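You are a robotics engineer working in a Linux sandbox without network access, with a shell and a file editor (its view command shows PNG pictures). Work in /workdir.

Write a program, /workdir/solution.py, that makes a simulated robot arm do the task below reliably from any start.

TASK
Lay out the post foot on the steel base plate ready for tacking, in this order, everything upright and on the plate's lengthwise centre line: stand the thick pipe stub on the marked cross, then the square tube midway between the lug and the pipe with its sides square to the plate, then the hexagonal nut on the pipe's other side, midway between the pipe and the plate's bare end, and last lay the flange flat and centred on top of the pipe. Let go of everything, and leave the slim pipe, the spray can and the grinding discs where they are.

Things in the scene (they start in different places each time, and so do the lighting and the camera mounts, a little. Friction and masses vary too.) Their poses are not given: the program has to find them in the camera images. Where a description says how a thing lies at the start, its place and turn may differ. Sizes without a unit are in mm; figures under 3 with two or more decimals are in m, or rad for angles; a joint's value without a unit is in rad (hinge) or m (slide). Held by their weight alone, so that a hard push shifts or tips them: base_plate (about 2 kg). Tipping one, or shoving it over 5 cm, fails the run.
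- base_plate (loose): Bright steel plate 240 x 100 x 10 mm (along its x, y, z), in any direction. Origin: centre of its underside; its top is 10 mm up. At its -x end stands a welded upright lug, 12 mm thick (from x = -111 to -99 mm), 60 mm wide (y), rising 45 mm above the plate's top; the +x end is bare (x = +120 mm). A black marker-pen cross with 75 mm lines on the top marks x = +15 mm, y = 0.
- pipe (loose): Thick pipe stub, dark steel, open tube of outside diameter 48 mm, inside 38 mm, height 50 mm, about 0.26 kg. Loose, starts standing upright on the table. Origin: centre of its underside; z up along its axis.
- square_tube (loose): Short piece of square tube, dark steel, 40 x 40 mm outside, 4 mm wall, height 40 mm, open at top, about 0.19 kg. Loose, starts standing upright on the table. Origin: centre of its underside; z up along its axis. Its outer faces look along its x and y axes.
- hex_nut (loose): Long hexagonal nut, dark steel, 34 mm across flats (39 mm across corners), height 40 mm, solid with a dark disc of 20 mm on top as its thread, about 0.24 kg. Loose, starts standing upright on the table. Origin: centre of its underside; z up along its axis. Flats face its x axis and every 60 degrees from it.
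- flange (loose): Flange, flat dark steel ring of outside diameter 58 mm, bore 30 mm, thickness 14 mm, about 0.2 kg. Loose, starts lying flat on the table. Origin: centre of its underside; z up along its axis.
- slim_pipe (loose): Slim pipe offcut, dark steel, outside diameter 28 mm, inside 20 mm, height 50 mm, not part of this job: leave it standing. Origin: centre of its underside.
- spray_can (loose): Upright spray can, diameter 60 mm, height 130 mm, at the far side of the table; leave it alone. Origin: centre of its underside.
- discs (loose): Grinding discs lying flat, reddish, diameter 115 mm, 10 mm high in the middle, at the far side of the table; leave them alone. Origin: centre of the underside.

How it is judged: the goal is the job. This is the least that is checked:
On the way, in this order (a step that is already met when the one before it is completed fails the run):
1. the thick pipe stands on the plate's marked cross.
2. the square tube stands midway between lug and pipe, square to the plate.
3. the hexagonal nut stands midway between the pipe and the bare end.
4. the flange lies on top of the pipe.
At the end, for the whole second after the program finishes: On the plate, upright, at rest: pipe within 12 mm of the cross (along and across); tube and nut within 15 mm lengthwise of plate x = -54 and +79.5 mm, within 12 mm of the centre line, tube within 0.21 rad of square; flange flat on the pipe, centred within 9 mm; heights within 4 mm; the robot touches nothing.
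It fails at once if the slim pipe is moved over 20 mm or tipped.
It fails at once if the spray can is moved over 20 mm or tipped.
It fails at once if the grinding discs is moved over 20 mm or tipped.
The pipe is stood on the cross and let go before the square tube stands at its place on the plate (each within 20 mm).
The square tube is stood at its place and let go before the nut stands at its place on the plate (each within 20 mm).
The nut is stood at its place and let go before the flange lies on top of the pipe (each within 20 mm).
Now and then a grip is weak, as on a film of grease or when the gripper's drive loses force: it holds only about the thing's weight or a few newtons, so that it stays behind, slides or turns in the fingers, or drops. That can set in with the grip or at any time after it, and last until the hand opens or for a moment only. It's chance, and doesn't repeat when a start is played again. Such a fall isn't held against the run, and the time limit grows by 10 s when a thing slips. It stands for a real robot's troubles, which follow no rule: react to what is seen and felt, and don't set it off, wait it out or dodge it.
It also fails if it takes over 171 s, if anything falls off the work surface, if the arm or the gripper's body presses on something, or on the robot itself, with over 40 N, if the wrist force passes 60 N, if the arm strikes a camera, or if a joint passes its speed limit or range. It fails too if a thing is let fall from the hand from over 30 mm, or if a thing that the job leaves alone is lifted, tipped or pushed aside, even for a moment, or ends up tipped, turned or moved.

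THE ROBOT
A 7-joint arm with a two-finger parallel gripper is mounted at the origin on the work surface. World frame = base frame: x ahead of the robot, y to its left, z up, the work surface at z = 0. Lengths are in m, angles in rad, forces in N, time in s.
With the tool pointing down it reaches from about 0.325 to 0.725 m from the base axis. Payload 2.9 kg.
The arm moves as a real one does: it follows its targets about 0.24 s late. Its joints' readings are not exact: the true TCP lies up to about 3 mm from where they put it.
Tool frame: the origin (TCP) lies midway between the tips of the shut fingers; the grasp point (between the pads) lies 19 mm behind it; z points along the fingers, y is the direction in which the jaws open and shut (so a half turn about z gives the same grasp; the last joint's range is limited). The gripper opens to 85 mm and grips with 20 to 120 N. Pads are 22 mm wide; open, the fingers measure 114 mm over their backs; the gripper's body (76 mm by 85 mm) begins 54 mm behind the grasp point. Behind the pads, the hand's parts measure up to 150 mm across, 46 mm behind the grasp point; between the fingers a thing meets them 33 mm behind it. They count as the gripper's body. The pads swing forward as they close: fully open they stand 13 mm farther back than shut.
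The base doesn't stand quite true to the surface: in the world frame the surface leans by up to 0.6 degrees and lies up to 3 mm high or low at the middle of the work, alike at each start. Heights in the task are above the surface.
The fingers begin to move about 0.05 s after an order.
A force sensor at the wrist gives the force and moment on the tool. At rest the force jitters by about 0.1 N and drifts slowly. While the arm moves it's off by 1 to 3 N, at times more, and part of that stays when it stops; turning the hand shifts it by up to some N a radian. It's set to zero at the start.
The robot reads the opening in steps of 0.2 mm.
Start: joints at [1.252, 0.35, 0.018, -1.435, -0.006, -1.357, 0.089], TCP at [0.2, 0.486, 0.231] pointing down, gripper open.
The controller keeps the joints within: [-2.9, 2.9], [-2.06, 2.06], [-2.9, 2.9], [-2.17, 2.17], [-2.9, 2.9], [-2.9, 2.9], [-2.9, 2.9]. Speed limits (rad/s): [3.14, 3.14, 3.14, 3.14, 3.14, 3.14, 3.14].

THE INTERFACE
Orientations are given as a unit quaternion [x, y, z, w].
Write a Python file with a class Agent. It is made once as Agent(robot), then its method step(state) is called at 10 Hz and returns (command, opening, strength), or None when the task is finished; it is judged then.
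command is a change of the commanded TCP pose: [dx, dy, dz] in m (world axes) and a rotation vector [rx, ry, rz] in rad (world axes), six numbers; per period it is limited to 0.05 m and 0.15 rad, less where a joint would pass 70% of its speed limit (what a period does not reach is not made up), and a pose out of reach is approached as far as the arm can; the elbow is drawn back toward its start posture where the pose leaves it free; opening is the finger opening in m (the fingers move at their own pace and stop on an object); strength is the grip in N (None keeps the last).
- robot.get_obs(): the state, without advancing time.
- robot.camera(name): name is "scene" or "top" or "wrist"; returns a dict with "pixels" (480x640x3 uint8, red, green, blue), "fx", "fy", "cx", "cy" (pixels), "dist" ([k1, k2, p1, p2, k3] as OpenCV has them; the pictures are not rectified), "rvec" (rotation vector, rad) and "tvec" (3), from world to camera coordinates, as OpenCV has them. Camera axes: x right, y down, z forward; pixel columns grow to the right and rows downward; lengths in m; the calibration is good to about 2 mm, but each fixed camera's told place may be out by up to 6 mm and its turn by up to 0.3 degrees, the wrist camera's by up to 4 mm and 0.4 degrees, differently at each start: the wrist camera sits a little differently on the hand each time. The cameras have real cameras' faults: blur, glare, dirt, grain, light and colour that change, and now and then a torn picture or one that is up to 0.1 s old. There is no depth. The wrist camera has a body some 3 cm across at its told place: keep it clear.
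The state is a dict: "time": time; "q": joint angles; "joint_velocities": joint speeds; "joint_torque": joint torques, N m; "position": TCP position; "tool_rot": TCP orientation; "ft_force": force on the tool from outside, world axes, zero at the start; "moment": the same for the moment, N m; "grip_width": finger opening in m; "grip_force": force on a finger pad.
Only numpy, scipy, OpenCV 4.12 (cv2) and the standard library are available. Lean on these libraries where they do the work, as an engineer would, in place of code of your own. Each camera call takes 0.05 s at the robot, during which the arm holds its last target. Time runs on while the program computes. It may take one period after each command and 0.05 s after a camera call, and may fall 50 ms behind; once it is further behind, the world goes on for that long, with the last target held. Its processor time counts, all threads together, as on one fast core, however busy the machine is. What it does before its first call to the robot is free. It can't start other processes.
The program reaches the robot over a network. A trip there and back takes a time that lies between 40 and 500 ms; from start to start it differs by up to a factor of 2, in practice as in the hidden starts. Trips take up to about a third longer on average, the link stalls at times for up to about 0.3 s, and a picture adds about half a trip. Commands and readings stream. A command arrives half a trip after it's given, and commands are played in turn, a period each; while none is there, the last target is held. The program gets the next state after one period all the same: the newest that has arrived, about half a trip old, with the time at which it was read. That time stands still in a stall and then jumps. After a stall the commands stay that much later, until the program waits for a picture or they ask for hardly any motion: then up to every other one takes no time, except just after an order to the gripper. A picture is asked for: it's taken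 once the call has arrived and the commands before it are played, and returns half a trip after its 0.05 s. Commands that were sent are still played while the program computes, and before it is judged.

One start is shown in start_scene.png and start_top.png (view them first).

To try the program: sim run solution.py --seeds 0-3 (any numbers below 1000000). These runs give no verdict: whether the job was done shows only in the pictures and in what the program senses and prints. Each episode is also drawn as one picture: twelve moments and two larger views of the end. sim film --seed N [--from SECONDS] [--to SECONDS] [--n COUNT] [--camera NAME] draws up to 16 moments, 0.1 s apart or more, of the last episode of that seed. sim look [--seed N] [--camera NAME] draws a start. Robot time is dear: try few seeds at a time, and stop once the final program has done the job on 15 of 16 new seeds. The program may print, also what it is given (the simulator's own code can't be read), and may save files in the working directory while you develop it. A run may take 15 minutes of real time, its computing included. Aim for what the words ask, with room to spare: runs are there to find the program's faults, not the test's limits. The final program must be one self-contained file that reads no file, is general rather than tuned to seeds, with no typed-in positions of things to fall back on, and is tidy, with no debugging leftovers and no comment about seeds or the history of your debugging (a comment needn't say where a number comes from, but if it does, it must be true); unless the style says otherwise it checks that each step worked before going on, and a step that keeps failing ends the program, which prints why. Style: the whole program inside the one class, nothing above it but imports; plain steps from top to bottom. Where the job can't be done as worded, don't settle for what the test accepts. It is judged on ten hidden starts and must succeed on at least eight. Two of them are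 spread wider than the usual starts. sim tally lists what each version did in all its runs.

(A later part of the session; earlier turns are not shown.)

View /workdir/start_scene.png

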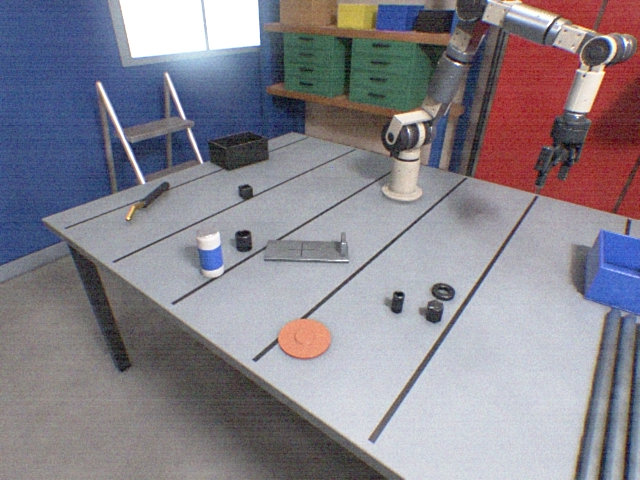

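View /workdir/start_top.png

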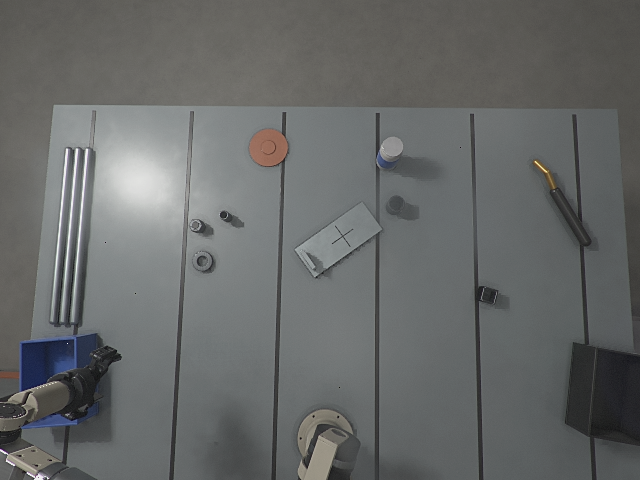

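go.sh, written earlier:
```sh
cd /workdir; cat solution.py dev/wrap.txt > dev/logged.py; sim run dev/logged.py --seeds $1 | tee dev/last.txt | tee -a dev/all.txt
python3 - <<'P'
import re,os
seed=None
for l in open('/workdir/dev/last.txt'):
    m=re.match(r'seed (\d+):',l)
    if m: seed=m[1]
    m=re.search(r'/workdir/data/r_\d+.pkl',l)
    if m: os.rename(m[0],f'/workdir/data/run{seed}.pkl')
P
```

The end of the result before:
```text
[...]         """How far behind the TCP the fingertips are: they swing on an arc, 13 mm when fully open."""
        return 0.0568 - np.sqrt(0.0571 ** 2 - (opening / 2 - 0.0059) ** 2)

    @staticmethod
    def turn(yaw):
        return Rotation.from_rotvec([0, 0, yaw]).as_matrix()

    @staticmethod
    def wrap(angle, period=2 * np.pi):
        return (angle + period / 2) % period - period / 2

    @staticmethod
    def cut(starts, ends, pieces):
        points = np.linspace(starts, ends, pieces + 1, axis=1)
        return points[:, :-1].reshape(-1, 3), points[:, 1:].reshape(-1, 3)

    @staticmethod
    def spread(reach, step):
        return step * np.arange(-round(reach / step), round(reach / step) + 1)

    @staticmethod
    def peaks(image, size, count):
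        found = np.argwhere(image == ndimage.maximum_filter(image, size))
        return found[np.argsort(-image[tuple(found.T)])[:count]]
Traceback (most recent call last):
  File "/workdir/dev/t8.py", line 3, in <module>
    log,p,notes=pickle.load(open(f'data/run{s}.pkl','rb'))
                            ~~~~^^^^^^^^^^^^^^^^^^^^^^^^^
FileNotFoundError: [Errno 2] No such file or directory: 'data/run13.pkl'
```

```bash
cd /workdir; sim run solution.py --seeds 100-107 | tee dev/final1.txt
```

```text
seed 100: ran (89.41 s, 1.66 s of it while the program computed)
  peaks (forces smoothed over 0.04 s; joint_speed as a share of its limit): {'wrist_N': 10.5, 'joint_speed': 0.27}
  printed:
    The pipe is seen 2.7 mm from its place.
    The tube is seen 2.1 mm from its place.
    The nut is seen 1.0 mm from its place.
    The flange is seen 1.4 mm from its place.
    Done: the post foot is laid out.
seed 101: ran (112.37 s, 1.82 s of it while the program computed)
  peaks (forces smoothed over 0.04 s; joint_speed as a share of its limit): {'wrist_N': 15.77, 'joint_speed': 0.65}
  printed:
    The grip on the pipe is poor.
    The pipe is seen 1.6 mm from its place.
    The tube is seen 1.5 mm from its place.
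    The nut is seen 1.6 mm from its place.
    The flange is seen 1.1 mm from its place.
    Done: the post foot is laid out.
seed 102: ran (98.03 s, 1.9 s of it while the program computed)
  peaks (forces smoothed over 0.04 s; joint_speed as a share of its limit): {'wrist_N': 12.43, 'joint_speed': 0.28}
  printed:
    The pipe is seen 2.5 mm from its place.
    The tube is seen 1.6 mm from its place.
    The nut is seen 2.1 mm from its place.
    The flange is seen 0.7 mm from its place.
    Done: the post foot is laid out.
seed 103: ran (91.17 s, 1.65 s of it while the program computed)
  peaks (forces smoothed over 0.04 s; joint_speed as a share of its limit): {'wrist_N': 15.32, 'joint_speed': 0.51}
  printed:
    The pipe is seen 1.6 mm from its place.
    The tube is seen 1.5 mm from its place.
    The nut is seen 3.6 mm from its place.
    The flange is seen 1.8 mm from its place.
    Done: the post foot is laid out.
seed 104: ran (103.61 s, 1.81 s of it while the program computed)
  peaks (forces smoothed over 0.04 s; joint_speed as a share of its limit): {'wrist_N': 14.48, 'joint_speed': 0.35}
  printed:
    The pipe is seen 0.0 mm from its place.
    The tube is seen 1.0 mm from its place.
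    The nut is seen 1.5 mm from its place.
    The flange is seen 0.7 mm from its place.
    Done: the post foot is laid out.
seed 105: ran (85.73 s, 1.69 s of it while the program computed)
  peaks (forces smoothed over 0.04 s; joint_speed as a share of its limit): {'wrist_N': 15.07, 'joint_speed': 0.3}
  printed:
    The pipe is seen 2.1 mm from its place.
    The tube is seen 1.6 mm from its place.
    The nut is seen 1.1 mm from its place.
    The flange is seen 1.8 mm from its place.
    Done: the post foot is laid out.
seed 106: ran (93.67 s, 1.72 s of it while the program computed)
  peaks (forces smoothed over 0.04 s; joint_speed as a share of its limit): {'wrist_N': 11.26, 'joint_speed': 0.33}
  printed:
    The pipe is seen 0.0 mm from its place.
    The tube is seen 2.0 mm from its place.
    The nut is seen 3.0 mm from its place.
    The flange is seen 1.1 mm from its place.
    Done: the post foot is laid out.
seed 107: ran (101.17 s, 1.71 s of it while the program computed)
  peaks (forces smoothed over 0.04 s; joint_speed as a share of its limit): {'wrist_N': 12.66, 'joint_speed': 0.33}
  printed:
    The pipe is seen 3.0 mm from its place.
    The tube is seen 4.3 mm from its place.
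    The nut is seen 0.5 mm from its place.
    The flange is seen 1.4 mm from its place.
    Done: the post foot is laid out.
seed 100 drawn, picture: /workdir/pics/film_33_100.png
seed 101 drawn, picture: /workdir/pics/film_33_101.png
seed 102 drawn, picture: /workdir/pics/film_33_102.png
seed 103 drawn, picture: /workdir/pics/film_33_103.png
seed 104 drawn, picture: /workdir/pics/film_33_104.png
seed 105 drawn, picture: /workdir/pics/film_33_105.png
seed 106 drawn, picture: /workdir/pics/film_33_106.png
seed 107 drawn, picture: /workdir/pics/film_33_107.png
8 run
```

```bash
cd /workdir; cat > dev/ends.py <<'E'
import cv2,sys,numpy as np
T=[]
for f in sys.argv[1:]:
    im=cv2.imread(f);a=im[675:,120:500];b=cv2.resize(np.vstack([im[0:225,0:300],im[450:675,900:1200]]),(300,450));t=np.hstack([a,b]);cv2.putText(t,f[-7:-4],(5,440),0,.8,(0,255,255),2);T.append(t)
while len(T)%3:T.append(T[0]*0)
cv2.imwrite('m.png',np.vstack([np.hstack(T[i:i+3]) for i in range(0,len(T),3)]))
E
python3 dev/ends.py pics/film_33_10?.png; bash dev/go.sh 101,103 | grep -E "seed|peaks|grip"; python3 - <<'E'
import pickle,numpy as np
np.set_printoptions(precision=2,suppress=True,linewidth=220,legacy='1.25')
for s in (101,103):
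    log,p,notes=pickle.load(open(f'/workdir/data/run{s}.pkl','rb'))
    v=np.array([l['joint_velocities'] for l in log]);q=np.array([l['q'] for l in log]);t=np.array([l['time'] for l in log])
    dt=np.diff(t);ok=dt>.05
    e=np.abs(np.diff(q,axis=0)-(v[1:]+v[:-1])/2*dt[:,None])*ok[:,None]
    for i in np.argsort(-e.max(1))[:6]: print(s,'dq',round(t[i],2),round(dt[i],2),e[i]*100,v[i],v[i+1],log[i]['grip_width'],log[i]['hand'])
    for i in np.argsort(-np.abs(v).max(1))[:3]: print(s,'v',round(t[i],2),v[i],log[i]['hand'])
E
```

View /workdir/m.png

```text
seed 101: ran (114.21 s, 2.64 s of it while the program computed)
  peaks (forces smoothed over 0.04 s; joint_speed as a share of its limit): {'wrist_N': 14.82, 'joint_speed': 0.34}
    18.1 grip pipe 0.0474 26.469 [0.0788 0.0086 1.9911] 0.1034
    40.3 grip tube 0.0398 12.329 [ 1.0327 -0.5119  0.9975] 0.0588
    The grip on the tube is poor.
    56.7 grip tube 0.0396 26.7211 [ 0.7153 -0.2986  1.7082] 0.0588
    76.4 grip nut 0.0337 26.1809 [0.9524 0.0473 4.8732] 0.05
    98.1 grip flange 0.0565 26.7468 [ 0.8679 -0.2879 10.5941] 0.1204
seed 103: ran (91.38 s, 1.81 s of it while the program computed)
  peaks (forces smoothed over 0.04 s; joint_speed as a share of its limit): {'wrist_N': 17.27, 'joint_speed': 0.37}
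    15.3 grip pipe 0.0478 27.0723 [-0.4591 -0.2224  6.1716] 0.0505
    34.0 grip tube 0.0396 26.6537 [ 0.2033 -0.4179  3.3082] 0.0405
    55.2 grip nut 0.0337 26.5112 [ 0.0781 -0.0554  0.4137] 0.271
    76.4 grip flange 0.0562 27.9152 [0.4114 0.0396 4.4248] 0.0441
seed 101 drawn, picture: /workdir/pics/film_35_101.png
seed 103 drawn, picture: /workdir/pics/film_35_103.png
101 dq 46.76 0.94 [0.58 0.04 1.   0.11 0.44 0.33 2.24] [ 0.    0.   -0.   -0.   -0.   -0.01  0.07] [-0. -0.  0. -0. -0. -0.  0.] 0.085002 [ 0.58  0.17  0.14 -0.44]
101 dq 72.29 0.59 [0.24 0.37 0.57 0.39 1.73 0.1  0.1 ] [-0.05 -0.    0.07 -0.    0.   -0.    0.04] [-0.01 -0.02  0.01 -0.02 -0.01 -0.    0.  ] 0.085002 [ 0.5  -0.26  0.14 -0.26]
101 dq 97.82 0.12 [0.04 0.21 0.01 0.13 0.11 0.11 1.49] [-0.01 -0.    0.01 -0.   -0.01 -0.    0.01] [ 0.01  0.02  0.    0.02 -0.04  0.01 -0.25] 0.069564 [ 0.42 -0.2  -0.   -0.35]
101 dq 97.94 0.1 [0.05 0.06 0.04 0.05 0.07 0.18 1.36] [ 0.01  0.02  0.    0.02 -0.04  0.01 -0.25] [-0.01 -0.01  0.01 -0.01  0.    0.01 -0.01] 0.056544 [ 0.42 -0.2  -0.   -0.35]
101 dq 36.08 0.71 [0.68 0.07 0.25 0.14 1.28 0.21 0.04] [-0.02 -0.01  0.05 -0.02 -0.    0.01  0.02] [-0.   -0.    0.01 -0.   -0.    0.   -0.  ] 0.085002 [ 0.58  0.17  0.15 -0.42]
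101 dq 9.94 0.59 [0.3  0.03 0.7  0.18 0.56 0.05 0.21] [-0.04 -0.02  0.08 -0.02 -0.05  0.01  0.03] [-0.02 -0.01  0.03 -0.01 -0.02  0.    0.01] 0.085002 [ 0.64  0.04  0.15 -1.03]
101 v 34.98 [ 0.32 -0.05 -0.16 -0.11  0.09  0.05  1.06] [ 0.58  0.17  0.15 -0.35]
101 v 34.88 [ 0.31 -0.06 -0.16 -0.12  0.1   0.05  1.04] [ 0.59  0.16  0.15 -0.29]
101 v 35.07 [ 0.31 -0.05 -0.14 -0.1   0.09  0.04  1.04] [ 0.58  0.17  0.15 -0.38]
103 dq 29.99 0.67 [0.49 0.16 0.28 0.32 1.79 0.21 0.27] [ 0.04  0.02 -0.08  0.04 -0.   -0.01 -0.04] [-0. -0. -0.  0.  0.  0. -0.] 0.085002 [0.59 0.22 0.15 0.46]
103 dq 76.19 0.1 [0.06 0.11 0.17 0.24 0.32 0.59 1.46] [-0.   -0.01  0.03  0.07 -0.06 -0.13  0.3 ] [ 0.01 -0.01 -0.01 -0.02 -0.    0.02 -0.  ] 0.056358 [ 0.68  0.23 -0.    0.35]
103 dq 80.62 0.28 [0.16 0.46 0.09 0.3  0.01 1.34 0.84] [-0.04 -0.14 -0.17 -0.04  0.07 -0.07  0.5 ] [-0.03 -0.16 -0.13 -0.    0.01 -0.18  0.41] 0.056172 [ 0.47 -0.04  0.08 -0.89]
103 dq 76.1 0.09 [0.02 0.04 0.16 0.28 0.31 0.54 1.2 ] [ 0.    0.   -0.01 -0.    0.01 -0.   -0.  ] [-0.   -0.01  0.03  0.07 -0.06 -0.13  0.3 ] 0.069564 [ 0.68  0.23 -0.    0.35]
103 dq 51.33 0.58 [0.35 0.09 0.94 0.24 0.36 0.13 0.37] [ 0.09  0.02 -0.09  0.02  0.05  0.   -0.04] [ 0.02 -0.   -0.02  0.    0.01  0.   -0.01] 0.085002 [0.38 0.39 0.15 0.68]
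103 dq 54.92 0.11 [0.   0.07 0.11 0.17 0.63 0.57 0.88] [ 0.02  0.01 -0.03 -0.    0.02 -0.   -0.01] [ 0.02 -0.01 -0.    0.03 -0.1  -0.11  0.14] 0.049662 [0.38 0.39 0.01 0.68]
103 v 10.72 [-0.61  0.17  0.15  0.25 -0.02 -0.07 -1.17] [ 0.44 -0.29  0.15 -0.57]
103 v 10.62 [-0.6   0.15  0.14  0.22 -0.02 -0.06 -1.16] [ 0.44 -0.27  0.15 -0.61]
103 v 10.84 [-0.61  0.19  0.17  0.29 -0.03 -0.08 -1.16] [ 0.44 -0.29  0.15 -0.54]
```

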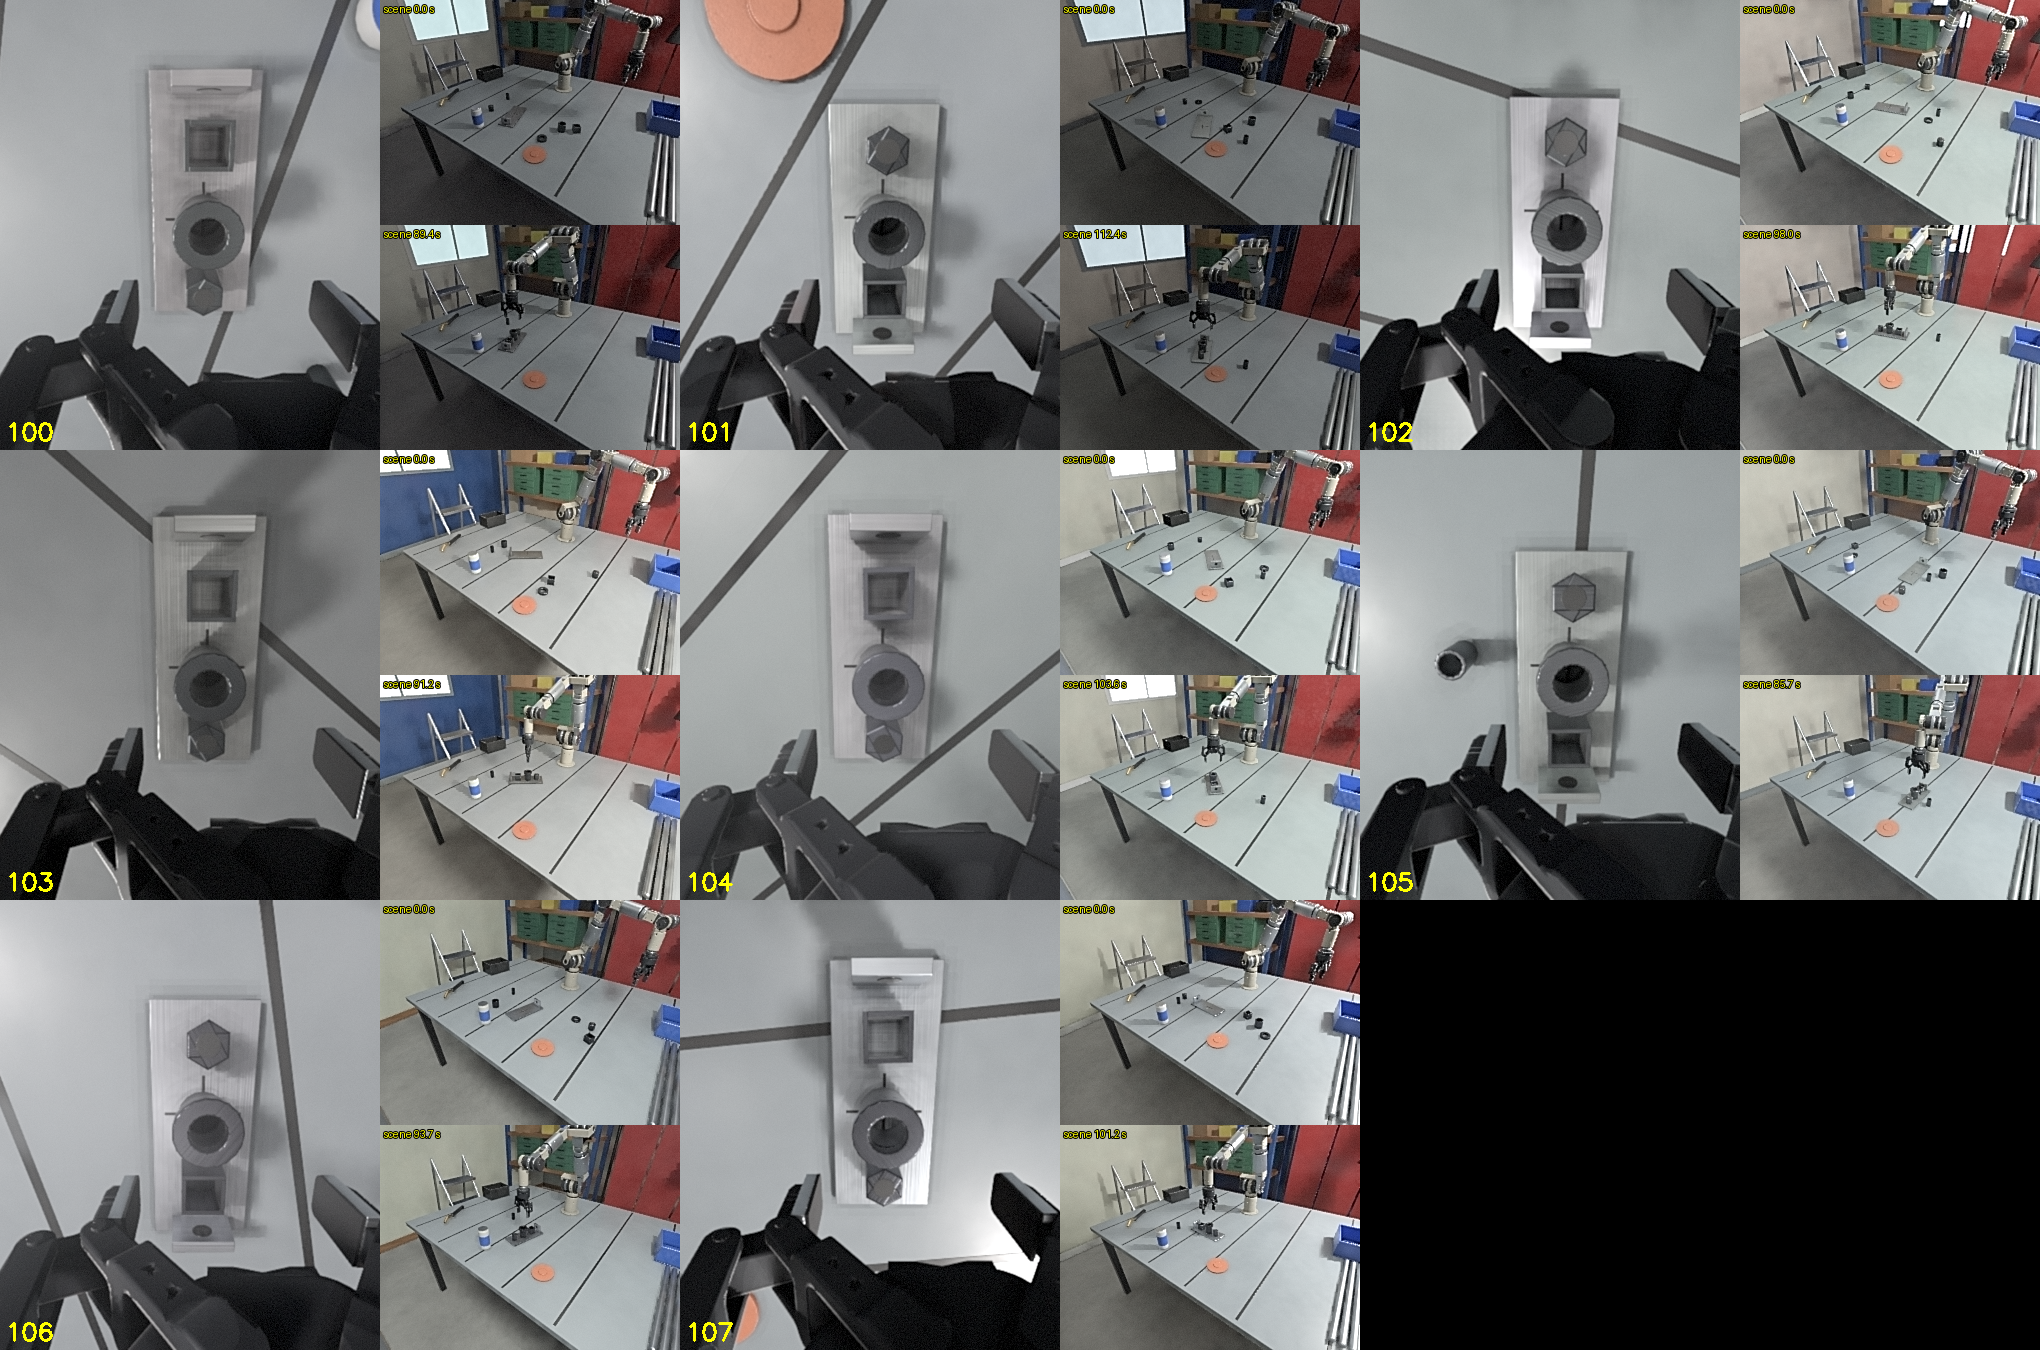

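```bash
cd /workdir; for mode in 0 1; do cat solution.py > dev/grip$mode.py; cat >> dev/grip$mode.py <<E

_B=Agent
class Agent(_B):
    def follow(s,route,speed):
        route=np.array(route,float); n=int(max(np.linalg.norm(route[-1,:3]-s.hand[:3])/min(speed,.15),abs(route[-1,3]-s.hand[3])/.35)*10)+2; a=s.hand.copy()
        for u in np.linspace(0,1,n+1)[1:]: yield s.command(a+(route[-1]-a)*u)
    def run(s):
        s.adopt_reading(); s.survey(); rng=np.random.default_rng(0); log=[]
        for name in ('flange','tube'):
            yield from s.locate(name,s.choose_grasp(name)[0])
            w=s.SHAPES[name][1]; x,y,z,_=s.poses[name]; yaw,op,room=s.choose_grasp(name); s.opening=op
            yield from s.go_to([x,y,s.HOVER,yaw])
            for i in range(10):
                d=s.turn(yaw)@[0,.0012*(-1)**i,0]
                yield from s.go_to([x+d[0],y+d[1],s.held_at(name),yaw+(.04 if name=='tube' else .1)*(-1)**i*(i%3-.5)],.07)
                if $mode:
                    for o in w+np.arange(.007,-.005,-.0015):
                        s.opening=o; yield np.zeros(6)
                yield from s.set_fingers(0.0)
                log.append((round(s.state['grip_width']*1000,1),round(s.state['grip_force']),round(s.state['ft_force'][2],1),round(s.state['time'],1)))
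                yield from s.set_fingers(op)
        print([tuple(map(float,l)) for l in log])
E
done; sim run dev/grip0.py --seeds 101 & sim run dev/grip1.py --seeds 101; wait
```

```text
seed 101: ran (76.06 s, 0.81 s of it while the program computed)
  peaks (forces smoothed over 0.04 s; joint_speed as a share of its limit): {'wrist_N': 13.29, 'joint_speed': 0.8}
  printed:
    [(55.8, 28.0, 10.9, 14.0), (55.8, 27.0, 3.4, 16.7), (56.4, 5.0, -0.5, 19.9), (56.0, 27.0, 6.8, 22.6), (56.0, 27.0, 3.1, 25.1), (57.1, 26.0, 6.6, 28.1), (56.5, 26.0, 5.4, 30.8), (56.4, 27.0, 4.4, 33.3), (55.6, 28.0, -1.5, 36.3), (55.8, 28.0, 5.3, 39.0), (39.6, 27.0, 2.3, 50.4), (39.4, 26.0, 0.1, 52.9), (40.2, 26.0, 0.7, 55.6), (39.6, 27.0, 3.5, 58.2), (39.4, 27.0, 5.6, 60.7), (40.0, 27.0, 4.5, 63.4), (39.4, 27.0, 0.2, 66.1), (39.4, 27.0, 0.2, 68.6), (40.4, 26.0, 0.9, 71.4), (39.6, 26.0, 3.8, 74.0)]
    Done: the post foot is laid out.
seed 101 drawn, picture: /workdir/pics/film_37_101.png
1 run
seed 101: ran (125.85 s, 0.78 s of it while the program computed)
  peaks (forces smoothed over 0.04 s; joint_speed as a share of its limit): {'wrist_N': 16.84, 'joint_speed': 0.14}
  printed:
    [(56.0, 26.0, 1.4, 14.3), (55.8, 27.0, 6.0, 19.6), (56.7, 25.0, 9.2, 25.2), (56.5, 25.0, 16.1, 30.5), (56.4, 26.0, 6.4, 35.6), (56.0, 27.0, -0.4, 41.2), (56.0, 18.0, 1.8, 46.5), (55.6, 27.0, 0.1, 51.6), (56.5, 25.0, 9.6, 57.2), (56.0, 26.0, 14.9, 62.5), (39.6, 26.0, 5.3, 76.6), (39.6, 26.0, 1.9, 81.7), (40.2, 26.0, 5.6, 87.0), (39.6, 26.0, 5.6, 92.2), (39.6, 26.0, 3.7, 97.3), (39.8, 25.0, -1.9, 102.6), (39.6, 26.0, 6.8, 107.8), (39.6, 26.0, 1.9, 113.2), (40.2, 26.0, 5.7, 118.5), (39.6, 26.0, 3.4, 123.8)]
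    Done: the post foot is laid out.
seed 101 drawn, picture: /workdir/pics/film_36_101.png
1 run
```

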